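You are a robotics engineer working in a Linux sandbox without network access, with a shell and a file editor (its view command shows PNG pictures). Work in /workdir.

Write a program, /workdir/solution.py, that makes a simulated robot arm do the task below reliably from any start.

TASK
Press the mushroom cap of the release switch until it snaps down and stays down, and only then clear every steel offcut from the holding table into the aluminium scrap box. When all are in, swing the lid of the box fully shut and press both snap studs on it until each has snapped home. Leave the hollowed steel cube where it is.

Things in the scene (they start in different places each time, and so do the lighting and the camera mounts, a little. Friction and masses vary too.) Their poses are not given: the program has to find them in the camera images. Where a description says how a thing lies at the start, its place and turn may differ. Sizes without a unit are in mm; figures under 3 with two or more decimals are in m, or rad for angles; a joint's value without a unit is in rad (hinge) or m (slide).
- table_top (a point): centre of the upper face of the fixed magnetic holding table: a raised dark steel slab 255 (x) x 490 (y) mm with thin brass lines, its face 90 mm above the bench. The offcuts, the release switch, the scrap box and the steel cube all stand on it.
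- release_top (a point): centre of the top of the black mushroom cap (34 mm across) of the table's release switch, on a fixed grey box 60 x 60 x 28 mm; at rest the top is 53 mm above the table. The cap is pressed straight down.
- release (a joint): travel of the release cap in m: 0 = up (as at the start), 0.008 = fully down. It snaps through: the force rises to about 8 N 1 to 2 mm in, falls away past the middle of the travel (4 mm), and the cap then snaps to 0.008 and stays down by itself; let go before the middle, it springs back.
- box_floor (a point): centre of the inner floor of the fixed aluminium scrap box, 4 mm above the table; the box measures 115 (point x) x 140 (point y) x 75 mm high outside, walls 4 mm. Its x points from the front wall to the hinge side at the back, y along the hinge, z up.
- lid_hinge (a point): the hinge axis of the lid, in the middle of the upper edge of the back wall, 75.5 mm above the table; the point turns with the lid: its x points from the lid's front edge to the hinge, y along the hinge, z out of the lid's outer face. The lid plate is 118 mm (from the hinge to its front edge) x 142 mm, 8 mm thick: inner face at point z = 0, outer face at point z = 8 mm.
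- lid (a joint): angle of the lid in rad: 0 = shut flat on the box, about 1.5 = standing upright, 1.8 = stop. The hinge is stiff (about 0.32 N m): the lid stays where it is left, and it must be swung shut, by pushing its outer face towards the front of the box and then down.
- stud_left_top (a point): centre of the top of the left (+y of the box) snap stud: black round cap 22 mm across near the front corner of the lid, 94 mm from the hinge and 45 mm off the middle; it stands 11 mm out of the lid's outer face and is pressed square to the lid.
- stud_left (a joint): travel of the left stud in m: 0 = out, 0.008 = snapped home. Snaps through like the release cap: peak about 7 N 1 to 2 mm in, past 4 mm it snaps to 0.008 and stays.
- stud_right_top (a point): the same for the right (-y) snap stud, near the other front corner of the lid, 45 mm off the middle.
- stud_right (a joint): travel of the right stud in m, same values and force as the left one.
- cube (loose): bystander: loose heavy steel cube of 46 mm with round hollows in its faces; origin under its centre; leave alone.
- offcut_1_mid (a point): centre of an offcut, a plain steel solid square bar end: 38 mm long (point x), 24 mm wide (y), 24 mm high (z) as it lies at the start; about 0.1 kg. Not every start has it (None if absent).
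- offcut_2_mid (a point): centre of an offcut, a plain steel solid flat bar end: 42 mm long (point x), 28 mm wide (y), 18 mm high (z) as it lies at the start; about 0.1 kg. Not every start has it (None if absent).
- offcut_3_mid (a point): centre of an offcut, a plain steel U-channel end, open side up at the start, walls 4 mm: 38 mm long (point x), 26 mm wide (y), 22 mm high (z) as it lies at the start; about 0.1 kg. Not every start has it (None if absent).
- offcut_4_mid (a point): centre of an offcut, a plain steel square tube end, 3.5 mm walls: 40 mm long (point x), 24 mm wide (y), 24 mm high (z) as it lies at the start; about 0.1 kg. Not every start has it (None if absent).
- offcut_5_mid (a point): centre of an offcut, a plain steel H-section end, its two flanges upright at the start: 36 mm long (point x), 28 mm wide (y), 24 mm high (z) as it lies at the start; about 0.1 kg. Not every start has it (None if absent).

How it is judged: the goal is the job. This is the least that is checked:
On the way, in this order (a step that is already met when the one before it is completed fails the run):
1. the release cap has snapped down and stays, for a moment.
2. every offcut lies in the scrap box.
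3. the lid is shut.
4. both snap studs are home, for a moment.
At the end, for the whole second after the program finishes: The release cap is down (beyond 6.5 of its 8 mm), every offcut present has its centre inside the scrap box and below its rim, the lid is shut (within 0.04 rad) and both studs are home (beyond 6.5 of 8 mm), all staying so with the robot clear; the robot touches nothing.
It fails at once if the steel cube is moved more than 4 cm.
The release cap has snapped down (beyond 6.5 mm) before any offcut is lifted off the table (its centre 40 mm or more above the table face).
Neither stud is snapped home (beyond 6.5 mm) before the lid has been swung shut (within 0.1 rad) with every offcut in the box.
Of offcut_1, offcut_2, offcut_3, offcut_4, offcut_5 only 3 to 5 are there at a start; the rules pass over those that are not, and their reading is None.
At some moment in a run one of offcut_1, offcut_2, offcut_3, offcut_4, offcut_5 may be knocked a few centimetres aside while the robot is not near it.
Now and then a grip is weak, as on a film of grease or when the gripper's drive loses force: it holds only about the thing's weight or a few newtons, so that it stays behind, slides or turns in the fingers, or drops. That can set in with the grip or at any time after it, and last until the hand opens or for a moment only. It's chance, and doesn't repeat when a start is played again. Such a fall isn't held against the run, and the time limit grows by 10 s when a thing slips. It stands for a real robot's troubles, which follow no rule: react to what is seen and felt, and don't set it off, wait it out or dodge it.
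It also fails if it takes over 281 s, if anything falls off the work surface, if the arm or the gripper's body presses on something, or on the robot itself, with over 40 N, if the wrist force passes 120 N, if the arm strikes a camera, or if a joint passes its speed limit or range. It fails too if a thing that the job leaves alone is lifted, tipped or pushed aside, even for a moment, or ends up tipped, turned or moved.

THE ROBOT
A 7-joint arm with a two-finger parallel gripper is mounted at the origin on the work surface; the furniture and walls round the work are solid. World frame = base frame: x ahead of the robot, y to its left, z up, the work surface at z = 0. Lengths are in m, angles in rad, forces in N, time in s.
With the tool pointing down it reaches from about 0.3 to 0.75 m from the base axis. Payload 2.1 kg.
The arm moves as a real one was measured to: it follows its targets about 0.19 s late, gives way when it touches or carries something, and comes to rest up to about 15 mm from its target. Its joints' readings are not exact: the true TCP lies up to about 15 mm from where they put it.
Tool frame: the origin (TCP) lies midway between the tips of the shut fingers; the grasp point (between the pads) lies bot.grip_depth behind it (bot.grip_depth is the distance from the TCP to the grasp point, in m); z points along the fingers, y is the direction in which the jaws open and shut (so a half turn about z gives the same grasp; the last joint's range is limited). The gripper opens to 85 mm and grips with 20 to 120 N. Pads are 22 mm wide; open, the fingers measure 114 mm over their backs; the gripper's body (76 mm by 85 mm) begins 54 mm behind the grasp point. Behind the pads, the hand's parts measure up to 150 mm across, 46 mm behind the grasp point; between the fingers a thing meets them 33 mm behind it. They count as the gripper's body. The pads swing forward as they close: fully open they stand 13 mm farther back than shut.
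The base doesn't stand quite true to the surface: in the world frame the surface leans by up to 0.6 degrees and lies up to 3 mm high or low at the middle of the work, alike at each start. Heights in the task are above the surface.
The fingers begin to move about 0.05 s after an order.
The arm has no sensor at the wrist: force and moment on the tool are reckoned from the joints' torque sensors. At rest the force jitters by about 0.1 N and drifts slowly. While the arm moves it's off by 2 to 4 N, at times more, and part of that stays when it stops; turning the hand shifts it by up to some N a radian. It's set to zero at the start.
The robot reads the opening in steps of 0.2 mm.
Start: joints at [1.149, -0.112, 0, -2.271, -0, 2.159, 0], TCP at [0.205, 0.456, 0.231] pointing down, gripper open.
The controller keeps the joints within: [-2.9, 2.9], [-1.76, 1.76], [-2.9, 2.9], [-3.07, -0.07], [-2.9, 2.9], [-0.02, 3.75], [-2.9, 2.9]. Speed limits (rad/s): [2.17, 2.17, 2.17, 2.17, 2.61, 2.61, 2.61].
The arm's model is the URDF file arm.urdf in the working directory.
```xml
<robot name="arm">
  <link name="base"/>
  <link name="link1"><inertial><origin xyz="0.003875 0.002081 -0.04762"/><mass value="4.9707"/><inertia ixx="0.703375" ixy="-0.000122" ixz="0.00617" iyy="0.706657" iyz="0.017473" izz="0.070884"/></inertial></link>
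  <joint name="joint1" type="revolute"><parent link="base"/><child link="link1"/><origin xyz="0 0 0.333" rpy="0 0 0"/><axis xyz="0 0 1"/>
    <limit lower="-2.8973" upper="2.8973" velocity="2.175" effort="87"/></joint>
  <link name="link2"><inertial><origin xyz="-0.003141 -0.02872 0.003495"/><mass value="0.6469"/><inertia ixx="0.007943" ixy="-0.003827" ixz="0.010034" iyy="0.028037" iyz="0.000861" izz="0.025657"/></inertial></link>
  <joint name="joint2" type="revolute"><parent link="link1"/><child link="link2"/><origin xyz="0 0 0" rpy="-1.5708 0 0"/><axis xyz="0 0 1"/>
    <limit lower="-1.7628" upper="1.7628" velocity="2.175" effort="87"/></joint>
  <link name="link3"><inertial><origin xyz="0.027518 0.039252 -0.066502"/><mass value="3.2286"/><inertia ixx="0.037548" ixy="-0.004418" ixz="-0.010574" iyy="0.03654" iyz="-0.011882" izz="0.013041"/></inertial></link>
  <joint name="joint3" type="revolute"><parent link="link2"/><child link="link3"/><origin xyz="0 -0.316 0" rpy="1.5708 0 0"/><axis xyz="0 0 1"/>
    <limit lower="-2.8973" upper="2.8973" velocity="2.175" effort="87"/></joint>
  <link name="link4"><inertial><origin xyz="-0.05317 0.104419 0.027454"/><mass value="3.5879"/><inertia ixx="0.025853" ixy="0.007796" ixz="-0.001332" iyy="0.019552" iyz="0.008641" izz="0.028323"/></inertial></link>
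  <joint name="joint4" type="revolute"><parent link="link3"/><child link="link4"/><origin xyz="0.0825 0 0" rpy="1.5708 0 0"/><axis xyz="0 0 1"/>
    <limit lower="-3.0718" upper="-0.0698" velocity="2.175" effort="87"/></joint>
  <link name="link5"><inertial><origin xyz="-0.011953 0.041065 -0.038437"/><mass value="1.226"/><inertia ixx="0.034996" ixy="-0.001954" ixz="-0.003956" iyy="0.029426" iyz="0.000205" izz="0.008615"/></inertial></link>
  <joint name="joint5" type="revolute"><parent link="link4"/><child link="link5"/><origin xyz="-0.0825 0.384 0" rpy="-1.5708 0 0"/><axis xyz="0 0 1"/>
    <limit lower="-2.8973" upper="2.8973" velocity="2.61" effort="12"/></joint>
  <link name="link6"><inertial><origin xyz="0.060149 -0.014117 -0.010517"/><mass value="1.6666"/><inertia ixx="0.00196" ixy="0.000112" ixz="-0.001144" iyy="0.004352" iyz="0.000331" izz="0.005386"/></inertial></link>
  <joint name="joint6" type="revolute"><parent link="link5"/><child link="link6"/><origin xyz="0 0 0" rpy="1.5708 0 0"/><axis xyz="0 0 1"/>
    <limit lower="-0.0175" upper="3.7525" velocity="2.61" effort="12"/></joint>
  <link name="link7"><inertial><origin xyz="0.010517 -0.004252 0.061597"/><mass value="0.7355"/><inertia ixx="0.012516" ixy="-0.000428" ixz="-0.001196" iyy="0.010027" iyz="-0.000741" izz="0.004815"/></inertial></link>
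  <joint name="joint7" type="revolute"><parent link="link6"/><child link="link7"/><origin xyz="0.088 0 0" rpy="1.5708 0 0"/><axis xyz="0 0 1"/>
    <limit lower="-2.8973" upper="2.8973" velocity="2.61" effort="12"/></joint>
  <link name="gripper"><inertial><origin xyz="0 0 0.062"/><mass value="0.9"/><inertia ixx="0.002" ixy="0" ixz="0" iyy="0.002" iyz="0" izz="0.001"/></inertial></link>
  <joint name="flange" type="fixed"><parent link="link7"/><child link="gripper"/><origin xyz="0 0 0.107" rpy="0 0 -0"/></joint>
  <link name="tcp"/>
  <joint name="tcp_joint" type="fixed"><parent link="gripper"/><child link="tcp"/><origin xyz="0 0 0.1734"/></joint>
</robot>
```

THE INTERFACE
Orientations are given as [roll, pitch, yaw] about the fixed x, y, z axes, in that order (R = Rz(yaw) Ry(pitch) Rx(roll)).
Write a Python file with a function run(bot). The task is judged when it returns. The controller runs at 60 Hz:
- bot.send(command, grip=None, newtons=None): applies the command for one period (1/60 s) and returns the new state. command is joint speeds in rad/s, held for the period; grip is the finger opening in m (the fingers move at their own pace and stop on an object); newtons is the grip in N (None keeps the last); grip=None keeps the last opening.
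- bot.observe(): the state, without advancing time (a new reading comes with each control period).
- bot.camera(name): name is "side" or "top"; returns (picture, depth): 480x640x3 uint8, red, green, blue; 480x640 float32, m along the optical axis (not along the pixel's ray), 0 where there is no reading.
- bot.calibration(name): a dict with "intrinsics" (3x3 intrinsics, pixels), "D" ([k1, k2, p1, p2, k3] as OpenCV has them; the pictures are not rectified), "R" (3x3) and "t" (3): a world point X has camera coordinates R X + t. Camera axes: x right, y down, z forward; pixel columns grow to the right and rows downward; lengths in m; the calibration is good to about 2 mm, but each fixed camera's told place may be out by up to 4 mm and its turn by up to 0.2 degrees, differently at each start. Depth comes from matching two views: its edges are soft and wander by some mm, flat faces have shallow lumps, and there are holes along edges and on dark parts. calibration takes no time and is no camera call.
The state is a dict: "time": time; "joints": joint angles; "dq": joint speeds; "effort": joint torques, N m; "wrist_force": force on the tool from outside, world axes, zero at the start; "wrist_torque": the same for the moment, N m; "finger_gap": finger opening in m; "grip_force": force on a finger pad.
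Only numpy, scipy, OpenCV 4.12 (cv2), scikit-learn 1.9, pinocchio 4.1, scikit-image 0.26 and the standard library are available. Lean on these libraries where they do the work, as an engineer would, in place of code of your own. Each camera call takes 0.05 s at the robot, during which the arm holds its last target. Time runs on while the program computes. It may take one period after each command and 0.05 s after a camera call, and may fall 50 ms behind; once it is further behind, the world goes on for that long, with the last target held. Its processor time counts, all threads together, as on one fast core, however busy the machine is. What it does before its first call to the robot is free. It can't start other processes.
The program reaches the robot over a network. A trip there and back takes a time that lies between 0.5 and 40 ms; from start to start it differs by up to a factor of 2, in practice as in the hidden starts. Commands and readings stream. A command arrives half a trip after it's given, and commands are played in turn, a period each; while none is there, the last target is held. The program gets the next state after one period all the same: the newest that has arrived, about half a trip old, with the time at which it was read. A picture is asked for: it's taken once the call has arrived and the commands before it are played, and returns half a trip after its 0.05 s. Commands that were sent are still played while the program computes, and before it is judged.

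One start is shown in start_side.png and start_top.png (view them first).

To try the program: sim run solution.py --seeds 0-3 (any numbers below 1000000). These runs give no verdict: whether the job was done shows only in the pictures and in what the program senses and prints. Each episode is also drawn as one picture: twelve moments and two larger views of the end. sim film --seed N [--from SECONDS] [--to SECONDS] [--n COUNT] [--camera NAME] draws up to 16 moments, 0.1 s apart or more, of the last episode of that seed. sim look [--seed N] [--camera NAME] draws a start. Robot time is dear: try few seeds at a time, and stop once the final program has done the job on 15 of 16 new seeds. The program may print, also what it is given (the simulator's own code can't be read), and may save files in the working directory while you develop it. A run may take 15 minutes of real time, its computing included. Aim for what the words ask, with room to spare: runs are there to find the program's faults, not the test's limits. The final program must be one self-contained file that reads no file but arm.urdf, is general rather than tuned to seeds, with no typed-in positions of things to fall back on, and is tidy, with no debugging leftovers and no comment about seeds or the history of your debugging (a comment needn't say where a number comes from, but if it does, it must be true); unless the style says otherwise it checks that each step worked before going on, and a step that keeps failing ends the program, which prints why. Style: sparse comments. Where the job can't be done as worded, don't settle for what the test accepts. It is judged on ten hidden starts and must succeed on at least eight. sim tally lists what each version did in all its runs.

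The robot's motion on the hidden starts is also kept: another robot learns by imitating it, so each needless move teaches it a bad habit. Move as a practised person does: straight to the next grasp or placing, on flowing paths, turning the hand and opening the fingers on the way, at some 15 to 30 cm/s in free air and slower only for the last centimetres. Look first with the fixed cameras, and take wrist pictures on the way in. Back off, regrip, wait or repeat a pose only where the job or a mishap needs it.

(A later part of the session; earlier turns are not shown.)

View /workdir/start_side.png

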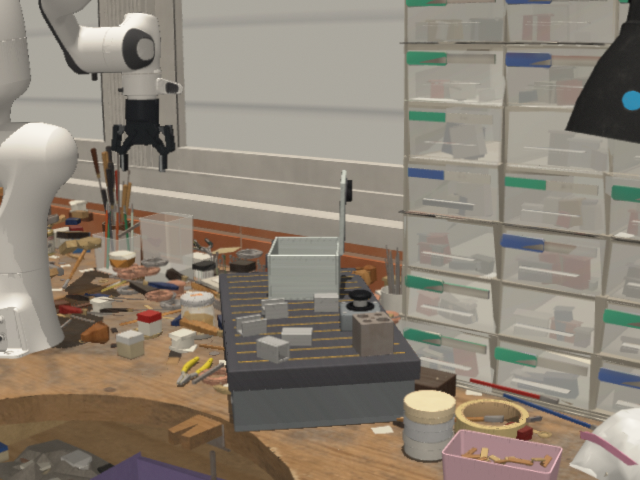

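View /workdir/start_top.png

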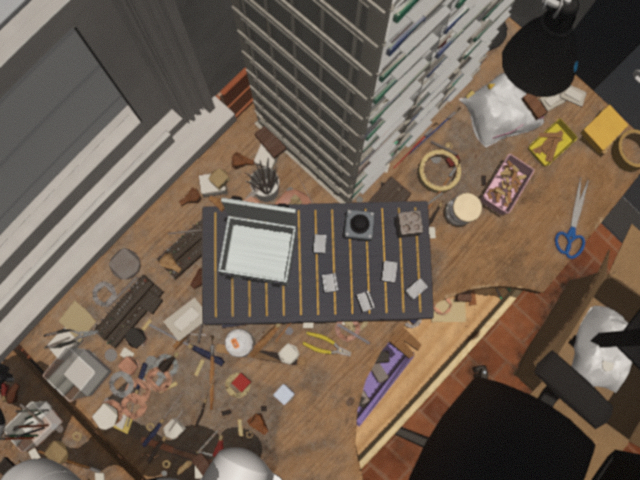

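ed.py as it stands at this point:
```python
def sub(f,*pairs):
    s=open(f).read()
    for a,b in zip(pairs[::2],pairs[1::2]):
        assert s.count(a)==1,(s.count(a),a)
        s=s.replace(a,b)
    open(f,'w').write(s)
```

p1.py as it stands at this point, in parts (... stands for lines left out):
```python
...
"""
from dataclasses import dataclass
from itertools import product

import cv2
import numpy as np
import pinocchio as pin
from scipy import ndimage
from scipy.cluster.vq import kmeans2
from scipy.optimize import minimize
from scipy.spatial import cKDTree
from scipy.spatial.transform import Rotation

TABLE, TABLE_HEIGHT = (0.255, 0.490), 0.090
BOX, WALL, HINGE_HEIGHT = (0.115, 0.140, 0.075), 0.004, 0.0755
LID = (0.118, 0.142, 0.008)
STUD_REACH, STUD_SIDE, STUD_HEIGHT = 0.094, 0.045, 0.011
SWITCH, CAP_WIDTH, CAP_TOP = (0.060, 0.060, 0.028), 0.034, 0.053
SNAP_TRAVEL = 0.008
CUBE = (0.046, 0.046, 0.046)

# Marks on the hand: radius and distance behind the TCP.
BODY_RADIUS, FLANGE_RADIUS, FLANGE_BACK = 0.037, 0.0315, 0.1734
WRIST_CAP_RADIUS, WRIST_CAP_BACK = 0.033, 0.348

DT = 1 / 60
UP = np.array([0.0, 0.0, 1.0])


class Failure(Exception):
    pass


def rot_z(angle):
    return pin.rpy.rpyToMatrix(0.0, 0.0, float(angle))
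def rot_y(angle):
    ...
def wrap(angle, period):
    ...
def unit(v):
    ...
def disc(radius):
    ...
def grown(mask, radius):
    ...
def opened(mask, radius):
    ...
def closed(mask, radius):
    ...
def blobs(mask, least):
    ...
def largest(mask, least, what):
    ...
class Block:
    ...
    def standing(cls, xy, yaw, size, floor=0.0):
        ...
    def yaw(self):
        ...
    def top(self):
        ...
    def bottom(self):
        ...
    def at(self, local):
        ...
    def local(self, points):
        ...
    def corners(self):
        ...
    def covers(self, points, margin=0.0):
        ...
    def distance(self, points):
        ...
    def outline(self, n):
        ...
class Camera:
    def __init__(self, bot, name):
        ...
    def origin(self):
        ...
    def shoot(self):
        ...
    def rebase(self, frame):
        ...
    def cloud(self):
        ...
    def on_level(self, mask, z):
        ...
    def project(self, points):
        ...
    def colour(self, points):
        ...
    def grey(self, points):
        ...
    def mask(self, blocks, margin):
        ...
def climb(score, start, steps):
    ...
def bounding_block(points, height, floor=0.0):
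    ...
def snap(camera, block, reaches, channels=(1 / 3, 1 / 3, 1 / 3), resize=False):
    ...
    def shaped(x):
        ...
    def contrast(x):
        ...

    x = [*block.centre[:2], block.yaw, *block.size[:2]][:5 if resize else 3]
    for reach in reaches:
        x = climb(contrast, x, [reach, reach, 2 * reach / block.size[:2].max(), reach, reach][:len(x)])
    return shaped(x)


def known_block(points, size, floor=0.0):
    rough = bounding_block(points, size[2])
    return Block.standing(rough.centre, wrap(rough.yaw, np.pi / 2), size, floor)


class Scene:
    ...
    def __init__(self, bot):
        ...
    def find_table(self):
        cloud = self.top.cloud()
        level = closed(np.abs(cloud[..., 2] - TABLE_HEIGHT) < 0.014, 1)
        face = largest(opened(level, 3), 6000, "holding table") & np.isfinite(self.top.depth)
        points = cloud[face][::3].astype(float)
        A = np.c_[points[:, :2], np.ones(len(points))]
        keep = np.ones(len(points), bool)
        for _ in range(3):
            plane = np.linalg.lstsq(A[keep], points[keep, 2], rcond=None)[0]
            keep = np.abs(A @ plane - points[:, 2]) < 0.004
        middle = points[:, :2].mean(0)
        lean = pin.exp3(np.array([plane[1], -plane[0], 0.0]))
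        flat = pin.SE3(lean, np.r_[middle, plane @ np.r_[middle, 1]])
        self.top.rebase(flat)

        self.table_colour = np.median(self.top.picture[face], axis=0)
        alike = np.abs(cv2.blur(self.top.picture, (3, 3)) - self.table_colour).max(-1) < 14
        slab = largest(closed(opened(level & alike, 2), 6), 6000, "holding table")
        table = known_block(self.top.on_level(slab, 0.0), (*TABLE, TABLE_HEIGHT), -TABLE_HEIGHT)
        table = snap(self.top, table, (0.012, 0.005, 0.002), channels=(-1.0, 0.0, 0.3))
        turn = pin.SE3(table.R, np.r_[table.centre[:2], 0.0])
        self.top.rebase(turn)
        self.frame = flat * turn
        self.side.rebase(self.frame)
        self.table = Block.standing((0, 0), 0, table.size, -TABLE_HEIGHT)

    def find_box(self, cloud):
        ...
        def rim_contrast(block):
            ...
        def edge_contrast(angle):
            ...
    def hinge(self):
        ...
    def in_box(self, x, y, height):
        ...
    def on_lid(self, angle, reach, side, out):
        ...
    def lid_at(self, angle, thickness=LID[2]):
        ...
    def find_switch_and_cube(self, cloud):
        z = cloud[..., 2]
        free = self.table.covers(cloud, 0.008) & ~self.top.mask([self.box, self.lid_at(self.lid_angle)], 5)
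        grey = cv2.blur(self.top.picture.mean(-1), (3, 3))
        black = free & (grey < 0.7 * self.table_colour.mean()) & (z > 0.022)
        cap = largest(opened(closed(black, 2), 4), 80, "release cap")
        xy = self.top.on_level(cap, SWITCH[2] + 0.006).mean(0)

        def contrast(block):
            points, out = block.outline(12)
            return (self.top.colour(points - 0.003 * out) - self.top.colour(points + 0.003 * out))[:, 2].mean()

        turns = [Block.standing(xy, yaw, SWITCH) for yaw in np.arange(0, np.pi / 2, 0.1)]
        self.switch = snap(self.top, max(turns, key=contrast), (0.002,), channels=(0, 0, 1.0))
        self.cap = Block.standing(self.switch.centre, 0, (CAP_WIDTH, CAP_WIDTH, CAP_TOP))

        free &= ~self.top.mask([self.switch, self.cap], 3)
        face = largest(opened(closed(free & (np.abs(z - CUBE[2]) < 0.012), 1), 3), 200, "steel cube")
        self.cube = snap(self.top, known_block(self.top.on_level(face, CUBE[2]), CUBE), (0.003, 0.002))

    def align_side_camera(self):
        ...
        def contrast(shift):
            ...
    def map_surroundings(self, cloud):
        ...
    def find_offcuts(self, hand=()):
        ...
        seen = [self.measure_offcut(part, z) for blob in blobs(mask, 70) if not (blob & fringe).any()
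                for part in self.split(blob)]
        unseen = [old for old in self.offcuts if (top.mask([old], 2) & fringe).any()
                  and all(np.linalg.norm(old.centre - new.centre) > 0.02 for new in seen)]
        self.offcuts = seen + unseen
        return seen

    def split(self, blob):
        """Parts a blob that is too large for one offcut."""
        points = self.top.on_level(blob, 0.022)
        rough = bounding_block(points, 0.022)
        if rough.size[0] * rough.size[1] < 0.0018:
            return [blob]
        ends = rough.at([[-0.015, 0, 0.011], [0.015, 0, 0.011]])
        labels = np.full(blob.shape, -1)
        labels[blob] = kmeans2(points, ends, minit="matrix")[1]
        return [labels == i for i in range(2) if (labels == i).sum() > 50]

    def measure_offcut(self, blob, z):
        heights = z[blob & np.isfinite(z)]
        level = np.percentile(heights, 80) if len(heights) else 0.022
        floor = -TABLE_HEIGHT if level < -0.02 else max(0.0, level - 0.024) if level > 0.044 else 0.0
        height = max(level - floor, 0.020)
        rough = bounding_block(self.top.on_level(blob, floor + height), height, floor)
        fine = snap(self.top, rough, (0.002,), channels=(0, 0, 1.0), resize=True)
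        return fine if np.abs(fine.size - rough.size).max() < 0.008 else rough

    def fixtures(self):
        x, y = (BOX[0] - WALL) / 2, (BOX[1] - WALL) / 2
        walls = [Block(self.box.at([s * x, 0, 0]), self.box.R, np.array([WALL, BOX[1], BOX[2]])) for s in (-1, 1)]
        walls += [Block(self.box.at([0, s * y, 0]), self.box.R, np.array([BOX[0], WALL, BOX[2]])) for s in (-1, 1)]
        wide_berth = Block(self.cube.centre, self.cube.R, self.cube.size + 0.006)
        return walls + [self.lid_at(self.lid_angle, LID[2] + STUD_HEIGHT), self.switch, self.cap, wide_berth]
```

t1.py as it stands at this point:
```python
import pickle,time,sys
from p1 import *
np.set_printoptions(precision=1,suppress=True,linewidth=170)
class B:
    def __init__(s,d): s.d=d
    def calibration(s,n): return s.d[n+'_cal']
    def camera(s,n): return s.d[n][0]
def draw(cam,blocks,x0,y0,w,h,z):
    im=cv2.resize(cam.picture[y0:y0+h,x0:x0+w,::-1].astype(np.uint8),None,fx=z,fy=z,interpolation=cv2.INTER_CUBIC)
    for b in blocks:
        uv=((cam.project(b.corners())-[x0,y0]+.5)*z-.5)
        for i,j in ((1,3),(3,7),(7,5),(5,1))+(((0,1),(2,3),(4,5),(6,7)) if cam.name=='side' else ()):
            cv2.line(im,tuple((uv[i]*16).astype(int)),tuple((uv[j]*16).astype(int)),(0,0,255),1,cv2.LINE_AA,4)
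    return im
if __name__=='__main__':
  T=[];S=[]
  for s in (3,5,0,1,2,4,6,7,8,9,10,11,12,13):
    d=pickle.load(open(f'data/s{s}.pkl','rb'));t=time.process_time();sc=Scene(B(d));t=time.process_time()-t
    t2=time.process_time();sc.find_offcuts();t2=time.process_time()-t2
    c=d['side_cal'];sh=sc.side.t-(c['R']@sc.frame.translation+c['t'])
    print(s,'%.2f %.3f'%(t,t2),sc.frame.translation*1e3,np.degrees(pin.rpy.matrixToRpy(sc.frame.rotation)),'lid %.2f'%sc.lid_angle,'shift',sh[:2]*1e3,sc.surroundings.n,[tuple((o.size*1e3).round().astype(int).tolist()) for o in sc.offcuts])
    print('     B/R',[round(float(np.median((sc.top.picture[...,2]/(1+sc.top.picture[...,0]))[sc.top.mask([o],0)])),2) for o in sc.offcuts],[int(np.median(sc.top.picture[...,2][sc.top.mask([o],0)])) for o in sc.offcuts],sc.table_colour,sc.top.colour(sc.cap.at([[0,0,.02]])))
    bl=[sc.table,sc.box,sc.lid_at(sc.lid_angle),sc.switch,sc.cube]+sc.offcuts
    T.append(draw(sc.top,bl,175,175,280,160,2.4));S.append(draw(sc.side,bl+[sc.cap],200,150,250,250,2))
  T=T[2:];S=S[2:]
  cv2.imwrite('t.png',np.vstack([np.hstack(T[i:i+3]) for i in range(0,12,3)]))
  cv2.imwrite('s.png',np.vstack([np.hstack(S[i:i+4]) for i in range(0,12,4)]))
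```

```bash
cd /workdir; python3 - <<'E'
from ed import sub
s=open('p1.py').read()
a=s.index('    def split(self');b=s.index('    def fixtures')
s=s[:a]+'''    def split(self, blob):
        """Parts a blob that is too large for one offcut."""
        points = self.top.on_level(blob, OFFCUT[2])
        pixel = np.linalg.norm(points[0] - self.top.origin) / self.top.K[0, 0]
        count = int(len(points) * pixel ** 2 / (OFFCUT[0] * OFFCUT[1]) + 0.3)
        if count < 2:
            return [blob]
        row = bounding_block(points, OFFCUT[2])
        starts = row.at([[x * row.size[0], 0, OFFCUT[2] / 2] for x in np.linspace(-0.3, 0.3, count)])
        labels = np.full(blob.shape, -1)
        labels[blob] = kmeans2(points, starts, minit="matrix")[1]
        parts = [opened(labels == i, 3) for i in range(count)]
        return [part for part in parts if part.sum() > 50]

    def measure_offcut(self, blob, z):
        heights = z[blob & np.isfinite(z)]
        level = np.percentile(heights, 80) if len(heights) else OFFCUT[2]
        floor = -TABLE_HEIGHT if level < -0.02 else level - OFFCUT[2] if level > 0.044 else 0.0
        height = max(level - floor, OFFCUT[2])
        points = self.top.on_level(blob, floor + height)
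        rough = bounding_block(points, height, floor)
        if rough.size[1] > 0.032:
            turns = [Block.standing(points.mean(0), yaw, (*OFFCUT[:2], height), floor) for yaw in np.arange(0, np.pi, 0.15)]
            rough = max(turns, key=lambda block: outline_contrast(self.top, block, 0.003, BLUE))
        fine = snap(self.top, rough, (0.002,), BLUE, resize=True)
        return fine if np.abs(fine.size - rough.size).max() < 0.008 else rough

'''+s[b:]
a=s.index('def snap(');b=s.index('def known_block')
s=s[:a]+'''def outline_contrast(camera, block, reach, channels):
    points, out = block.outline(24)
    inside, outside = camera.colour(np.stack([points - reach * out, points + reach * out])) @ channels
    return np.arcsinh((inside - outside) / 30).mean()


def snap(camera, block, reaches, channels=GREY, resize=False):
    """Moves a block until the outline of its top lies on the picture's edges."""
    def shaped(x):
        size = (x[3], x[4], block.size[2]) if resize else block.size
        return Block.standing(x[:2], x[2], size, block.bottom)

    best = [*block.centre[:2], block.yaw, *block.size[:2]][:5 if resize else 3]
    for reach in reaches:
        steps = [reach, reach, 2 * reach / block.size[:2].max(), reach, reach][:len(best)]
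        best = climb(lambda x: outline_contrast(camera, shaped(x), reach, channels), best, steps)
    return shaped(best)


'''+s[b:]
a=s.index('        grey = cv2.blur(self.top.picture.mean');b=s.index('        self.cap = ')
s=s[:a]+'''        grey = cv2.blur(self.top.picture.mean(-1), (3, 3))
        high = opened(closed(free & (z > 0.024), 3), 3)
        if not high.any():
            raise Failure("cannot see the release switch")
        black = high & (grey < cv2.blur(grey, (7, 7))[high].min() + 25)
        cap = largest(opened(closed(black, 2), 4), 80, "release cap")
        xy = self.top.on_level(cap, SWITCH[2] + 0.006).mean(0)
        turns = [Block.standing(xy, yaw, SWITCH) for yaw in np.arange(0, np.pi / 2, 0.1)]
        rough = max(turns, key=lambda block: outline_contrast(self.top, block, 0.003, BLUE))
        self.switch = snap(self.top, rough, (0.002,), BLUE)
'''+s[b:]
open('p1.py','w').write(s)
sub('p1.py','CUBE = (0.046, 0.046, 0.046)\n','CUBE = (0.046, 0.046, 0.046)\nOFFCUT = (0.039, 0.026, 0.022)  # typical size\n',
'UP = np.array([0.0, 0.0, 1.0])\n','UP = np.array([0.0, 0.0, 1.0])\nGREY, BLUE, DARK = (1 / 3, 1 / 3, 1 / 3), (0.0, 0.0, 1.0), (-1.0, 0.0, 0.3)\n','channels=(-1.0, 0.0, 0.3)','DARK',
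'from scipy import ndimage\n','from scipy.ndimage import uniform_filter1d\n','import Rotation','import Rotation')
E
cat > p2.py <<'E'


# A hand pose is [x, y, z, yaw, lean x, lean y]: the TCP, the turn about the vertical,
# and the rotation vector that then tips the hand.
def attitude(pose):
    pose = np.asarray(pose)
    lean = Rotation.from_rotvec(pose[..., 4:] @ np.eye(3)[:2])
    return (lean * Rotation.from_rotvec(pose[..., 3:4] * UP)).as_matrix() * [1, -1, -1]


def hand_pose(point, yaw, pitch=0.0, roll=0.0):
    """Positive pitch and roll lean the wrist towards -x and -y of the frame turned by yaw."""
    return np.r_[point, yaw, (rot_z(yaw) @ [roll, -pitch, 0])[:2]]


def moved(pose, shift):
    return pose + np.r_[shift, 0, 0, 0]


def backwards(pose):
    return -attitude(pose)[:, 2]


def hand_spheres(gap, loaded=False):
    """Rows of x, y, z, radius in the tool frame."""
    half = gap * 500
    tip = 57.5 - np.sqrt(57.5 ** 2 - (half - 5.6) ** 2)
    finger = [(half + 6, tip + back, 6.5) for back in (6, 16, 26, 36)] + [(half + 7, tip + 48, 11)]
    finger += list(np.linspace((half + 21, tip + 55, 11), (52 + half / 5, 93 + half / 3, 11), 4))
    rows = [(x, side * y, -back, r) for y, back, r in finger for x in (-5, 5) for side in (-1, 1)]
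    rows += [(0, y, -92, 22) for y in (-20, 0, 20)] + [(0, 0, -back, 41) for back in (138, 160)]
    rows += [(0, 0, -back, 50) for back in (200, 230, 260, 290, 320)]
    rows += [(51 + d, 51 - d, -195, 18) for d in (-14, 0, 14)]
    if loaded:
        rows += [(x, 0, -8, 15) for x in (-10, 0, 10)]
    return np.array(rows) / 1000


def line(a, b):
    return np.linspace(a, b, max(3, int(np.linalg.norm((b - a)[:3]) / 0.002)))


def curve(a, b, out, back):
    """A Bezier arc that leaves pose a along `out` and comes into pose b from `back`."""
    t = np.linspace(0, 1, 100)[:, None]
    poses = a + (b - a) * t * t * (3 - 2 * t)
    poses[:, :3] += 3 * t * (1 - t) * ((1 - t) * out + t * back)
    return poses


def arc_length(path):
    return np.r_[0, np.cumsum(np.linalg.norm(np.diff(path[:, :3], axis=0), axis=1))]


def timed(path, limit):
    """One pose per period, and the distance left at each; limit(distance left) caps the speed."""
    weighted = path * [1, 1, 1, 0.2, 0.35, 0.35]
    keep = np.r_[True, np.linalg.norm(np.diff(weighted, axis=0), axis=1) > 1e-6]
    path, steps = path[keep], np.diff(weighted[keep], axis=0)
    if len(path) < 3:
        return path[-1:], np.zeros(1)
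    ds = np.linalg.norm(steps, axis=1)
    left = arc_length(path[::-1])[::-1]
    bend = np.linalg.norm(np.diff(unit(steps), axis=0), axis=1) / np.maximum(ds[1:], 0.001)
    v = np.minimum(np.minimum(CRUISE, limit(left)), np.r_[0, np.sqrt(1.3 * ACCELERATION / (bend + 1e-6)), 0])
    for i in range(len(ds)):
        v[i + 1] = min(v[i + 1], np.sqrt(v[i] ** 2 + 2 * ACCELERATION * ds[i]))
    for i in reversed(range(len(ds))):
        v[i] = min(v[i], np.sqrt(v[i + 1] ** 2 + 2 * ACCELERATION * ds[i]))
    when = np.r_[0, np.cumsum(2 * ds / (v[1:] + v[:-1]))]
    ticks = np.arange(-3 * DT, when[-1] + 4 * DT, DT)
    samples = np.column_stack([np.interp(ticks, when, column) for column in (*path.T, left)])
    samples = uniform_filter1d(samples, 7, axis=0, mode="nearest")
    return samples[:, :-1], samples[:, -1]


def easing(speed, distance=0.0):
    return lambda left: speed + 4 * np.maximum(left - distance, 0)


class Arm:
    """Tracks hand poses, making up for the arm's lag and friction."""

    LAG = 0.18
    STICTION = np.array([0.010, 0.012, 0.008, 0.015, 0.019, 0.017, 0.023])

    def __init__(self, bot, model, frame):
        self.bot, self.model, self.data = bot, model, model.createData()
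        self.tcp = model.getFrameId("tcp")
        self.base = frame.inverse()
        self.state = bot.observe()
        self.wanted = np.array(self.state["joints"], float)
        self.target = self.wanted.copy()
        self.speed, self.acceleration, self.heading, self.trim = np.zeros((4, 7))
        self.force, self.force_zero = np.zeros((2, 3))
        self.opening = None
        # Errors of the joint readings and of the base's place, estimated from sightings of the hand.
        self.errors = np.zeros(10)
        self.covariance = np.diag([0.005] * 7 + [0.004] * 3) ** 2

    @property
    def gap(self):
        return self.state["finger_gap"]

    @property
    def felt(self):
        return self.force - self.force_zero

    @property
    def actual(self):
        return self.kinematics(self.state["joints"])[0]

    @property
    def pose(self):
        tool = self.kinematics(self.wanted)[0]
        R = tool.rotation * [1, -1, -1]
        lean = pin.Quaternion.FromTwoVectors(UP, R[:, 2].copy()).matrix()
        turn = lean.T @ R
        return np.r_[tool.translation, np.arctan2(turn[1, 0], turn[0, 0]), pin.log3(lean)[:2]]

    def kinematics(self, joints):
        J = pin.computeFrameJacobian(self.model, self.data, joints + self.errors[:7], self.tcp, pin.LOCAL_WORLD_ALIGNED)
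        tool = self.base * pin.updateFramePlacement(self.model, self.data, self.tcp)
        tool.translation += self.errors[7:]
        return tool, np.vstack([self.base.rotation @ J[:3], self.base.rotation @ J[3:]])

    def correct(self, sightings):
        """Kalman update; each sighting is (distance behind the TCP, direction, displacement, its spread)."""
        tool, J = self.kinematics(self.state["joints"])
        self.covariance[7:, 7:] += np.eye(3) * 0.001 ** 2
        change = np.zeros(10)
        for back, direction, seen, spread in sightings:
            lever = -back * tool.rotation[:, 2]
            H = np.r_[direction @ J[:3] + np.cross(lever, direction) @ J[3:], direction]
            variance = H @ self.covariance @ H + spread ** 2
            surprise = seen - H @ change
            if surprise ** 2 < 16 * variance:
                gain = self.covariance @ H / variance
                change += gain * surprise
                self.covariance -= np.outer(gain, gain) * variance
        self.errors += change

    def can_turn_to(self, pose):
        x, y, _ = pose[:3] - self.base.translation
        return abs(np.arctan2(y, x) - pose[3]) < 2.5 and abs(pose[3]) < 2.8

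    def solve(self, pose):
        joints, R = self.wanted.copy(), attitude(pose)
        for _ in range(2):
            tool, J = self.kinematics(joints)
            miss = np.r_[pose[:3] - tool.translation, pin.log3(R @ tool.rotation.T)]
            free = [0, 1, 3, 4, 5, 6]
            J = J[:, free]
            joints[free] += np.linalg.solve(J.T @ J + 1e-5 * np.eye(6), J.T @ miss)
        return np.clip(joints, self.model.lowerPositionLimit + 0.08, self.model.upperPositionLimit - 0.08)

    def step(self, pose=None, feeling=False):
        wanted = self.wanted if pose is None else self.solve(pose)
        behind = self.wanted - self.state["joints"]
        speed = (wanted - self.wanted) / DT
        self.acceleration += 0.5 * (np.clip((speed - self.speed) / DT, -6, 6) - self.acceleration)
        self.heading += (np.sign(speed) - self.heading) * np.minimum(np.abs(speed) / 0.05, 0.5)
        self.trim = np.clip(self.trim + DT * (4 * np.clip(behind, -0.006, 0.006) - 0.5 * self.trim), -0.02, 0.02)
        target = (wanted + self.LAG * speed + 0.012 * self.acceleration + self.STICTION * self.heading
                  + 1.2 * behind + self.trim)
        target = np.clip(target, self.model.lowerPositionLimit + 0.02, self.model.upperPositionLimit - 0.02)
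        fastest = 0.8 * self.model.velocityLimit
        command = np.clip((target - self.target) / DT, -fastest, fastest)
        self.target += command * DT
        self.wanted, self.speed = wanted, speed
        self.state = self.bot.send(command, grip=self.opening, newtons=GRIP_FORCE)
        self.force += 0.5 * (self.state["wrist_force"] - self.force)
        if not feeling:
            self.force_zero += np.clip(0.08 * self.felt, -0.15, 0.15)

    def follow(self, path, limit, opening=None, open_after=0.0, feel_within=0.0, touch=8.0, lost=None):
        """Runs along a path and says how it ended: "there", "touched", "bumped" or "lost"."""
        poses, left = timed(path, limit)
        preload = np.linalg.norm(self.felt)
        for i, pose in enumerate(poses):
            if opening is not None and left[0] - left[i] >= open_after:
                self.opening = opening
            feeling = left[i] < feel_within
            self.step(pose, feeling or (preload > 5 and i < 20))
            if feeling and self.felt[2] > touch:
                return self.yield_to_contact("touched")
            if np.linalg.norm(self.felt) > BUMP_FORCE + (preload if i < 20 else 0):
                return self.yield_to_contact("bumped")
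            if lost and lost():
                for ahead in np.cumsum(np.linspace(1, 0, 14)):
                    self.step(np.array([np.interp(i + ahead, np.arange(len(poses)), c) for c in poses.T]))
                return "lost"
        return "there"

    def yield_to_contact(self, outcome):
        self.wanted = np.array(self.state["joints"], float)
        self.trim[:] = 0
        return outcome

    def wait(self, done, seconds):
        for _ in range(int(seconds / DT)):
            if done():
                return True
            self.step()
        return done()

    def settle(self):
        def still():
            tool, J = self.kinematics(self.state["joints"])
            return (np.linalg.norm(tool.translation - self.pose[:3]) < 0.002
                    and np.linalg.norm(J[:3] @ self.state["dq"]) < 0.008)
        self.wait(still, 0.4)

    def grip(self):
        self.opening = 0.0
        gaps = []

        def stopped():
            gaps.append(self.gap)
            return len(gaps) > 12 and gaps[-5] - gaps[-1] < 0.0005
        self.wait(stopped, 1.5)
        return self.gap


def sight_wrist_cap(camera, tool):
    """Where the dark cap on the wrist is seen, against where it should be."""
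    centre = tool.translation - WRIST_CAP_BACK * tool.rotation[:, 2]
    plane = tool.rotation[:, :2].T
    angles = np.linspace(0, 2 * np.pi, 48, endpoint=False)
    out = np.c_[np.cos(angles), np.sin(angles)] @ plane

    def contrast(shift):
        rim = centre + (shift @ plane)[..., None, :] + WRIST_CAP_RADIUS * out
        return np.arcsinh((camera.grey(rim + 0.0012 * out) - camera.grey(rim - 0.0012 * out)) / 15).mean(-1)

    grid = np.array(list(product(np.arange(-0.018, 0.0181, 0.0015), repeat=2)))
    shift = climb(contrast, grid[contrast(grid).argmax()], (0.001, 0.001))
    return [(WRIST_CAP_BACK, d, s, 0.001) for d, s in zip(plane, shift)] if contrast(shift) > 1.2 else []


def sight_gripper(camera, tool, shut):
    """Where the black gripper's flanks and upper edge are seen, against where they should be."""
    back = -tool.rotation[:, 2]
    right = unit(np.cross(tool.translation - camera.origin, back))
    near = np.cross(right, back)
    offsets = np.arange(-0.06, 0.0601, 0.0004)
    sightings = []
    black = np.median(camera.grey(tool.translation + 0.15 * back + offsets[110:190, None] * right))

    def edge(values):
        """Index of the first step from black to bright."""
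        bright = np.flatnonzero(values > black + 35)
        if not len(bright) or not 8 < bright[0] < len(values) - 10:
            return np.nan
        rise = np.maximum(np.diff(values[bright[0] - 8:bright[0] + 10]), 0) ** 2
        return bright[0] - 7.5 + rise @ np.arange(len(rise)) / rise.sum()

    bands = [(0.148, 0.012, 0.015, (BODY_RADIUS - 0.002, BODY_RADIUS + 0.002), 0.0007)]
    if shut:
        bands.append((0.062, 0.012, 0.008, (0.013, 0.028), 0.0012))
    middle = 0.0
    for level, extent, inside, (least, most), spread in bands:
        axis = tool.translation + middle * right + np.linspace(level - extent, level + extent, 13)[:, None] * back
        reach = inside + np.arange(0, 0.045, 0.0004)
        halves = inside + 0.0004 * np.array([[edge(row) for row in camera.grey(axis[:, None] + s * reach[:, None] * right)]
                                             for s in (-1, 1)])
        good = (halves.mean(0) > least) & (halves.mean(0) < most)
        if good.sum() < 5:
            break
        middle += np.median(halves[1, good] - halves[0, good]) / 2
        sightings.append((level, right, middle, spread))

    if sightings:
        angles = np.linspace(-0.8, -0.35, 7)[:, None]
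        rim = tool.translation + sightings[0][2] * right + FLANGE_RADIUS * (np.cos(angles) * near + np.sin(angles) * right)
        tops = np.array([edge(column) for column in camera.grey(rim[:, None] + (FLANGE_BACK + offsets[90:210, None]) * back)])
        if np.isfinite(tops).sum() > 3:
            upward = unit(np.cross(right, tool.translation + FLANGE_BACK * back - camera.origin))
            sightings.append((FLANGE_BACK, upward, (offsets[90] + 0.0004 * np.nanmedian(tops)) * (back @ upward), 0.0007))
    return sightings


class Job:
    def __init__(self, bot, model):
        self.scene = Scene(bot)
        self.arm = Arm(bot, model, self.scene.frame)
        self.arm.correct(sight_gripper(self.scene.side, self.arm.actual, shut=False))
        self.placed = 0

    def clearance(self, poses, spheres, blocks):
        """The least distance from the hand to any obstacle, for each pose."""
        points = poses[:, None, :3] + spheres[:, :3] @ attitude(poses).transpose(0, 2, 1)
        nearest = np.min([block.distance(points) for block in blocks], axis=0)
        outer = ~self.scene.table.covers(points, -spheres[:, 3:] - 0.02)
        nearest[outer] = np.minimum(nearest[outer], self.scene.surroundings.query(points[outer], distance_upper_bound=0.08)[0] - 0.004)
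        return (nearest - spheres[:, 3]).min(1)

    def choose(self, options, room):
        """Of (cost, poses, spheres, blocks, result), the cheapest once lack of room is paid for."""
        best, best_cost = None, np.inf
        for cost, poses, spheres, blocks, result in options:
            if cost >= best_cost:
                break
            lack = np.max(room - self.clearance(poses, spheres, blocks), initial=0)
            cost += (lack / 0.004) ** 2
            if cost < best_cost:
                best, best_cost = (result, cost, lack), cost
        return best

    def route(self, goal, lead_in, gap, loaded=False, target=None):
        """A flowing path to the goal, entered along the vector lead_in, and the length of its straight start."""
        scene, start = self.scene, self.arm.pose
        out = backwards(start)
        in_box = scene.lid_angle > 1 and scene.box.covers(start[:3])
        lift = max(((BOX[2] + 0.005 if in_box else 0.022) - start[2]) / out[2], 0.008)
        a, b = moved(start, lift * out), moved(goal, lead_in)
        blocks = scene.fixtures() + [o for o in scene.offcuts if o is not target]
        spheres = hand_spheres(gap, loaded)

        t = np.linspace(0, 1, 100)
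        arcs = []
        handles = (0.03, 0.06, 0.10, 0.15, 0.22, 0.32)
        for first, last, pull in product(handles, handles[:-1], (0, 0.03, 0.06, 0.10)):
            arc = curve(a, b, first * out, last * unit(lead_in))
            arc[:, 0] -= pull * np.sin(np.pi * t) ** 2
            arcs.append((20 * (arc_length(arc)[-1] + 0.0009 / first + 0.0009 / last + 0.2 * pull), arc))
        arcs.sort(key=lambda entry: entry[0])
        ends = self.clearance(np.array([a, b]), spheres, blocks) - 0.001
        room = np.minimum(TRANSIT_ROOM, np.minimum(ends[0] + 0.05 * t, ends[1] + 0.05 * (1 - t)))
        arc, _, lack = self.choose(((cost, arc[4::5], spheres, blocks, arc) for cost, arc in arcs), room[4::5])
        if lack > TRANSIT_ROOM:
            raise Failure("no clear way for the hand")
        return np.vstack([line(start, a), arc, line(b, goal)]), lift

    def travel(self, goal, lead_in, gap):
        path, lift = self.route(goal, lead_in, gap)
        if self.arm.follow(path, easing(0.08), gap, lift) != "there":
            raise Failure("the hand met something on its way")
        self.arm.settle()

    def sight_hand(self):
        scene, arm = self.scene, self.arm
        scene.top.shoot()
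        arm.step()
        scene.side.shoot()
        arm.correct(sight_wrist_cap(scene.top, arm.actual) + sight_gripper(scene.side, arm.actual, shut=True))

    def look(self):
        self.scene.top.shoot()
        tool = self.arm.actual
        hand = [Block(tool.act(np.array([0, 0, -back])), tool.rotation, np.array(size))
                for back, size in ((0.025, (0.024, self.arm.gap + 0.03, 0.05)), (0.08, (0.04, 0.135, 0.07)))]
        self.seen = self.scene.find_offcuts(hand)

    def press(self, contact, what):
        """Presses a snap button whose top the fingertips meet at the pose `contact`."""
        arm = self.arm
        hover = moved(contact, 0.008 * UP)
        for attempt in range(3):
            start = arm.pose
            way = [curve(start, hover, np.zeros(3), 0.003 * UP)]
            if start[2] < hover[2]:
                risen = moved(start, (hover[2] - 0.003 - start[2]) * UP)
                way = [line(start, risen), curve(risen, hover, 0.022 * UP, 0.018 * UP)]
            depth = SNAP_TRAVEL + 0.035
            trace = []

            def record():
                trace.append((arm.actual.translation[2], arm.felt[2]))

            path = np.vstack(way + [line(hover, moved(contact, -depth * UP))])
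            outcome = arm.follow(path, easing(0.025, depth + 0.002), feel_within=depth + 0.005, touch=PRESS_FORCE, lost=record)
            heights, forces = np.array(trace).T
            bottom = arm.actual.translation[2]
            down = np.arange(len(heights)) >= heights.argmax()
            met = heights[down & (forces > 3.5) & (heights < contact[2] + 0.004)].max(initial=bottom)
            off = abs(bottom - (contact[2] - SNAP_TRAVEL))
            if outcome == "touched" and (met - bottom > 0.005 and off < 0.005 or attempt and off < 0.002):
                return
            arm.follow(line(arm.pose, moved(arm.pose, (contact[2] + 0.02 - bottom) * UP)), easing(0.08))
            arm.settle()
            self.sight_hand()
        raise Failure(f"the {what} does not snap down")

    def release_table(self):
        scene = self.scene
        blocks = [b for b in scene.fixtures() if b not in (scene.cap, scene.switch)]
        spheres = hand_spheres(0.0)
        options = []
        for yaw, pitch in product((0, -0.2), np.arange(0, 0.5, 0.05)):
            shift = rot_z(yaw) @ [-min(pitch / 0.1, 1) * 0.006, 0, PAD / 2 * np.sin(pitch)]
            contact = hand_pose(np.r_[scene.cap.centre[:2], CAP_TOP] + shift, yaw, pitch)
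            options.append((4 * pitch + abs(yaw), moved(contact, -SNAP_TRAVEL * UP)[None], spheres, blocks, contact))
        contact = self.choose(sorted(options, key=lambda o: o[0]), TRANSIT_ROOM + 0.012)[0]
        self.travel(moved(contact, 0.025 * UP), 0.01 * UP, 0.0)
        self.sight_hand()
        self.press(contact, "release cap")

    def plan_grasp(self, offcut):
        blocks = self.scene.fixtures() + [o for o in self.scene.offcuts if o is not offcut]
        if offcut.bottom < -0.01:
            blocks.append(self.scene.table)
        ways = []
        for quarter, pitch, roll, spare, slide in product(range(-3, 4), (0, 0.2, -0.2, 0.4, -0.4), (0, 0.15, -0.15, 0.3, -0.3),
                                                          (0.026, 0.014), (0, 0.007, -0.007)):
            yaw = wrap(offcut.yaw, np.pi) + quarter * np.pi / 2
            width = offcut.size[1 - quarter % 2]
            cost = (0.3 * abs(yaw - self.scene.box.yaw) + 2 * abs(pitch) + 8 * abs(roll) + 70 * (0.026 - spare)
                    + 100 * abs(slide) + 3 * (width > 0.033))
            ways.append((cost, yaw, pitch, roll, width + spare, slide))

        def options():
            for cost, yaw, pitch, roll, gap, slide in sorted(ways):
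                rise = 0.004 + PAD / 2 * np.sin(abs(pitch)) + (gap / 2 + 0.004) * np.sin(abs(roll))
                tips = max(offcut.bottom + rise, offcut.top - 0.026)
                pose = hand_pose(offcut.centre + rot_z(yaw) @ [slide, 0, 0], yaw, pitch, roll)
                if self.arm.can_turn_to(pose):
                    back = backwards(pose)
                    pose = moved(pose, back * (tips - pose[2]) / back[2])
                    yield cost, np.array([pose, moved(pose, 0.03 * back)]), hand_spheres(gap), blocks, (pose, gap)

        return self.choose(options(), GRASP_ROOM)

    def next_grasp(self):
        here = self.arm.pose[:3]
        plans = []
        for offcut in sorted(self.scene.offcuts, key=lambda o: (o not in self.seen, np.linalg.norm(o.centre - here))):
            (pose, gap), cost, lack = self.plan_grasp(offcut)
            plans.append((cost, lack, offcut, pose, gap))
            if cost < 1.0:
                break
        _, lack, *plan = min(plans, key=lambda entry: entry[0])
        if lack > GRASP_ROOM + 0.003:
            raise Failure("no room for the fingers round any offcut")
        return plan

    def plan_release(self, width):
        scene = self.scene
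        x, y, lowest = SLOTS[min(self.placed, len(SLOTS) - 1)]
        spheres, blocks = hand_spheres(width + LET_GO, loaded=True), scene.fixtures()
        ways = sorted((100 * rise + pitch + abs(roll) + 6 * (1 - spread), rise, pitch, roll * np.sign(y), spread)
                      for rise, pitch, roll, spread in product(np.arange(0, 0.05, 0.006), (0, 0.12, 0.24), (0, 0.12, 0.24), (1, 0.8, 0.5)))

        def options():
            for cost, rise, pitch, roll, spread in ways:
                pose = hand_pose(scene.in_box(x, spread * y, lowest + rise), scene.box.yaw, pitch, roll)
                yield cost, np.array([moved(pose, d * backwards(pose)) for d in (0, 0.015, 0.03, 0.045)]), spheres, blocks, pose

        return self.choose(options(), 0.007)[0]

    def pick(self, offcut, pose, gap):
        arm = self.arm
        lead = offcut.top + 0.008 - pose[2]
        path, lift = self.route(pose, lead * backwards(pose), gap, target=offcut)
        outcome = arm.follow(path, easing(0.03), gap, lift, feel_within=lead + 0.005)
        if outcome != "there" and arm.actual.translation[2] > pose[2] + 0.005:
            return False
        arm.settle()
        if arm.grip() > 0.012:
            return True
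        self.let_go(gap)
        return False

    def let_go(self, gap):
        self.arm.opening = gap
        if not self.arm.wait(lambda: self.arm.gap > gap - 0.004, 2.0):
            raise Failure("the fingers do not open")

    def place(self, offcut):
        arm = self.arm
        width = arm.gap
        pose = self.plan_release(width)
        lead = BOX[2] + 0.010 - pose[2]
        path, _ = self.route(pose, lead * backwards(pose), width, loaded=True, target=offcut)
        outcome = arm.follow(path, easing(0.05), feel_within=lead, lost=lambda: arm.gap < 0.012)
        if outcome == "lost":
            return False
        if not self.scene.box.covers(arm.actual.translation, -0.015):
            raise Failure("the hand met something on its way to the box")
        self.let_go(arm.gap + LET_GO)
        self.placed += 1
        return True

    def step_aside(self, y):
        """Takes the hand towards the box's end of the table, at most to y, and looks."""
        scene, start = self.scene, self.arm.pose
        end = np.sign(scene.box.centre[1])
        y = end * min(end * start[1] + y, TABLE[1] / 2 + 0.03)
        self.travel(hand_pose([min(start[0], scene.box.centre[0] - 0.06), y, 0.14], 0.0), -0.002 * UP, 0.05)
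        self.look()

    def clear_table(self):
        scene = self.scene
        left, mishaps = len(scene.offcuts), 0
        self.look()
        while scene.offcuts or left > 0:
            if not scene.offcuts:
                self.step_aside(TABLE[1])
                left = len(scene.offcuts)
                continue
            offcut, pose, gap = self.next_grasp()
            delivered = self.pick(offcut, pose, gap) and self.place(offcut)
            scene.offcuts.remove(offcut)
            if delivered:
                left, mishaps = left - 1, 0
                self.look()
                continue
            mishaps += 1
            if mishaps == 6:
                raise Failure("an offcut keeps escaping the fingers")
            self.step_aside(0.18)
            if len(scene.offcuts) < left:
                self.step_aside(TABLE[1])
                self.placed += max(left - len(scene.offcuts), 0)
                left = len(scene.offcuts)

    def shut_lid(self):
        scene, arm = self.scene, self.arm
        rear = scene.box.R[:, 0]

        def pushing(angle):
            return hand_pose(scene.on_lid(angle, STUD_REACH, 0, LID[2]) + PAD / 2 * rear, scene.box.yaw)

        first, last = pushing(scene.lid_angle - 0.05), pushing(0.0)
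        edge = scene.on_lid(scene.lid_angle, LID[0], 0, LID[2])
        behind = hand_pose(edge + (PAD / 2 + 0.024) * rear + 0.004 * UP, scene.box.yaw)
        way, lift = self.route(behind, 0.002 * UP, 0.0)
        swing = np.array([pushing(angle) for angle in np.linspace(scene.lid_angle - 0.05, 0, 80)])
        depth = 0.025
        path = np.vstack([way, curve(behind, first, -0.018 * UP, 0.02 * unit(swing[0] - swing[1])[:3]), swing,
                          line(last, moved(last, -depth * UP))])
        pushed = arc_length(swing)[-1] + depth + 0.015

        def limit(left):
            return np.minimum(easing(0.03, depth + 0.003)(left), easing(0.13, pushed)(left))

        outcome = arm.follow(path, limit, 0.0, lift, feel_within=pushed, touch=12.0)
        ajar = arm.actual.translation[2] - last[2]
        if outcome != "touched" or abs(ajar) > 0.005:
            raise Failure(f"the lid does not shut: the fingers stopped {ajar * 1000:.0f} mm above its place")
        scene.lid_angle = 0.0

    def snap_studs(self):
        scene, arm = self.scene, self.arm
        for side, name in ((1, "left stud"), (-1, "right stud")):
            top = scene.on_lid(0.0, STUD_REACH, side * STUD_SIDE, LID[2] + STUD_HEIGHT)
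            self.press(hand_pose(top, scene.box.yaw), name)

    def withdraw(self):
        start = self.arm.pose
        self.arm.follow(line(start, moved(start, 0.06 * backwards(start))), easing(0.1))
        self.arm.settle()


def run(bot):
    cv2.setNumThreads(1)
    model = pin.buildModelFromUrdf("arm.urdf")
    try:
        job = Job(bot, model)
        job.release_table()
        job.clear_table()
        job.shut_lid()
        job.snap_studs()
        job.withdraw()
    except Failure as failure:
        print(f"Stopped: {failure}")
E
python3 - <<'E'
from ed import sub
sub('p1.py','DT = 1 / 60\n','''PAD = 0.022

CRUISE, ACCELERATION = 0.28, 0.8
GRIP_FORCE, PRESS_FORCE, BUMP_FORCE = 50.0, 16.0, 25.0
TRANSIT_ROOM, GRASP_ROOM, LET_GO = 0.015, 0.008, 0.010
# Where the fingertips let go, in turn: x and y from the middle of the box, height above the table.
SLOTS = ((0.023, -0.026, 0.018), (0.023, 0.026, 0.018), (-0.023, 0.026, 0.018), (-0.023, -0.026, 0.018), (0.0, 0.0, 0.038))

DT = 1 / 60
''')
E
cat p1.py p2.py > solution.py; sed -i -z 's/0.348\n\nPAD/0.348\nPAD/' solution.py; sed -i 's/from p1/from solution/' t1.py
cat > dbg_tail.py <<'E'


import pickle as _pk, time as _tm, traceback as _tb
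np.set_printoptions(precision=1,suppress=True,linewidth=200)
_run=run;_L={'log':[],'shots':[],'ev':[]};_J=[]
def _wrap(cls,name,fmt):
    f=getattr(cls,name)
    def g(self,*a,**k):
        r=f(self,*a,**k);m=fmt(self,a,r)
        if m: print('%5.2f'%_B.observe()['time'],name,m)
        return r
    setattr(cls,name,g)
_wrap(Arm,'step',lambda s,a,r:_L['log'].append(np.r_[s.state['time'],s.actual.translation,s.kinematics(s.wanted)[0].translation,s.felt,s.gap,s.state['grip_force'],s.state['joints'],s.wanted]))
_wrap(Arm,'follow',lambda s,a,r:f"{r} at {s.actual.translation*1e3} err {(s.actual.translation-a[0][-1,:3])*1e3} ori {np.degrees(a[0][-1,3:])} F {s.felt} gap {s.gap*1e3:.1f}")
_wrap(Arm,'grip',lambda s,a,r:f"{r*1e3:.1f} {s.state['grip_force']:.0f}N err {(s.actual.translation-s.pose[:3])*1e3} F {s.felt}")
_wrap(Arm,'correct',lambda s,a,r:f"{[(x[0],round(float(x[2])*1e3,1)) for x in a[0]]} {s.errors*1e3}")
_wrap(Scene,'find_offcuts',lambda s,a,r:f"{len(r)}/{len(s.offcuts)} "+' '.join(str((np.r_[o.centre[:2],o.size]*1e3).round().astype(int).tolist()) for o in s.offcuts))
_wrap(Job,'__init__',lambda s,a,r:_J.append(s))
class _Bot:
    def __init__(s,b): s.b=b
    def __getattr__(s,n): return getattr(s.b,n)
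    def camera(s,n):
        r=s.b.camera(n);_L['shots'].append((n,s.b.observe(),r));return r
def run(bot):
    global _B
    _B=bot
    try: _run(_Bot(bot))
    except Exception: print(_tb.format_exc())
    print('END %.1f'%bot.observe()['time'])
    if _J:
        j=_J[0];j.sight_hand();sc=j.scene
        _L['studs']=[sc.side.project(np.array([sc.on_lid(0,STUD_REACH,s*STUD_SIDE,.011) for s in(-1,1)]+[np.r_[sc.cap.centre[:2],.045]]))]
    for n in('top','side'): _L[n+'_cal']=bot.calibration(n)
    k=int(_L['shots'][0][2][0].astype(np.int64).sum())%1000000
    _pk.dump(_L,open(f'data/r_{k}.pkl','wb'));print('KEY',k)
E
cat > go.sh <<'E'
cat solution.py dbg_tail.py > dbg.py; sim run dbg.py --seeds $1 > run.log
python3 - <<'P'
import re,os
for s,k in re.findall(r'seed (\d+):.*?KEY (\d+)',open('run.log').read(),re.S): os.rename(f'data/r_{k}.pkl',f'data/r{s}.pkl')
P
cat run.log >> all.log
E
bash go.sh 0; cat run.log
```

```text
seed 0: ran (42.91 s, 0.42 s of it while the program computed)
  peaks (forces smoothed over 0.04 s; joint_speed as a share of its limit): {'wrist_N': 33.49, 'joint_speed': 0.77}
  printed:
     0.47 find_offcuts 5/5 [-66, 46, 42, 28, 22] [-19, -1, 37, 29, 22] [-82, -68, 41, 25, 24] [0, -105, 38, 27, 22] [-10, -177, 39, 25, 24]
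     0.47 correct [(0.148, -0.3), (0.1734, -5.7)] [-0.   2.4 -0.  -2.3 -0.  -0.4  0.  -0.  -0.1 -3.3]
     4.04 follow there at [ 73.1 -35.4  66.2] err [ -0.9  10.3 -14.6] ori [  0.    0.  -14.3] F [-0.6  2.8 -1.3] gap 0.0
     4.57 correct [(0.348, 1.5), (0.348, 1.3), (0.148, -0.5), (0.062, -0.6), (0.1734, -2.7)] [ 0.3  5.8  0.2 -2.5 -0.5 -3.1  0.   0.5 -1.3 -3. ]
     5.60 follow touched at [ 73.1 -44.3  45.2] err [-0.9  1.4 32.5] ori [  0.    0.  -14.3] F [-12.7   4.5  24. ] gap -0.0
     5.65 find_offcuts 1/5 [-10, -177, 39, 25, 25] [-66, 46, 42, 28, 22] [-19, -1, 37, 29, 22] [-82, -68, 41, 25, 24] [0, -105, 38, 27, 22]
     7.62 follow touched at [ -13.  -167.4   -1.9] err [-2.7  9.4 -5.9] ori [89.9  0.   0. ] F [-4.9  2.9 14. ] gap 50.9
     8.33 grip 23.2 51N err [ 5.5 -0.9  2.8] F [1.1 1.2 5.2]
    11.17 follow there at [ 61.  149.1  22.8] err [8.4 2.7 4.8] ori [  7.9 -12.7  -8.7] F [ 0.4 -0.7 -0.4] gap 22.9
    11.38 find_offcuts 4/4 [-66, 46, 42, 28, 22] [-19, -1, 37, 29, 22] [-82, -68, 41, 25, 24] [0, -105, 38, 27, 22]
    13.33 follow there at [-70.1  37.7   3.5] err [-4.3 -8.1 -0.5] ori [15.5  0.   0. ] F [-1.2 -2.3  0.1] gap 53.6
    14.05 grip 26.8 51N err [-0.9 -1.8 -1.5] F [ 0.1  0.5 -1. ]
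    15.92 follow there at [ 48.7 198.4  20. ] err [3.3 0.5 2. ] ori [  7.9  15.5 -11.7] F [-1.3  0.3 -1.1] gap 26.6
    16.08 find_offcuts 3/3 [-82, -68, 41, 25, 25] [0, -105, 38, 27, 22] [-19, -1, 36, 29, 22]
    18.50 follow there at [-21.1  -0.9   1.3] err [-2.5  0.2 -2.7] ori [-60.5   0.    0. ] F [-0.6 -1.8 -0.2] gap 55.3
    19.22 grip 27.0 50N err [-1.1 -0.7 -1.5] F [-0.2  0.5 -0.4]
    21.40 follow there at [ -2.1 191.9  26.8] err [-2.   0.4 -3.2] ori [7.9 6.8 0.9] F [-0.9  0.2  0.3] gap 26.8
    21.57 find_offcuts 2/2 [-82, -68, 41, 25, 26] [0, -105, 38, 27, 22]
    24.07 follow there at [-87.8 -73.7   3.7] err [-5.4 -5.9 -0.3] ori [75.3  0.   0. ] F [-0.2 -0.9 -1.6] gap 50.8
    24.78 grip 23.0 49N err [-1.7 -1.6 -1. ] F [-0.5  0.3 -0.4]
    26.85 follow touched at [  6.1 130.8  31.5] err [-1.  -9.2 13.5] ori [  7.9 -13.6  -1.9] F [-7.2 -4.1 31.8] gap 23.0
    27.02 find_offcuts 1/1 [0, -105, 38, 27, 22]
    29.20 follow there at [  -2.  -104.5   -0.1] err [-1.8  0.6 -4.1] ori [-9.8  0.   0. ] F [-0.5 -0.8 -0.6] gap 53.1
    29.92 grip 25.0 52N err [-0.8 -1.3 -1.6] F [-0.   1.  -0.2]
    31.98 follow there at [ 26.4 168.9  35.4] err [ 0.1  0.  -2.6] ori [7.9 0.  0. ] F [ 0.2 -0.1 -1.2] gap 25.0
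    32.16 find_offcuts 0/0 
    34.92 follow touched at [ -3.8 165.1  84.6] err [-4.8 -0.3 26.1] ori [7.9 0.  0. ] F [-3.7 -1.2 12.6] gap 0.0
    36.48 follow touched at [-26.1 217.7  84.8] err [-10.    9.3  33.3] ori [7.9 0.  0. ] F [-16.6   9.3  16.2] gap -0.0
    36.99 follow there at [-19.8 219.3 131.7] err [ 6.3  1.6 17.2] ori [7.3 0.8 1.4] F [ 0.4 -0.8  1.5] gap 0.0
    37.51 correct [(0.348, 3.0), (0.348, -1.1), (0.148, -0.8), (0.062, -0.4), (0.1734, 0.1)] [ 0.1  8.1  0.6 -3.1  1.4 -6.   0.   1.1 -0.2 -1.4]
    38.71 follow touched at [-17.8 206.   87.6] err [-1.7 -2.5 36.1] ori [7.9 0.  0. ] F [-6.1  1.2 16.3] gap -0.0
    40.42 follow touched at [ -6.6 117.1  87.4] err [-2.9 -2.3 35.9] ori [7.9 0.  0. ] F [-9.4 -2.7 16.7] gap 0.0
    41.09 follow there at [ -7.5 117.2 159.8] err [-1.2  0.3 12.4] ori [7.6 0.1 0.3] F [-0.2  0.1  0.7] gap 0.0
    END 41.5
    41.61 correct [(0.348, 1.9), (0.348, -0.3), (0.148, -0.1), (0.062, 0.7), (0.1734, -0.7)] [ 0.1  8.6  0.9 -3.9  1.5 -6.6  0.   1.8  0.  -1.4]
    KEY 930965
seed 0 drawn, picture: /workdir/pics/film_18_0.png
1 run
```

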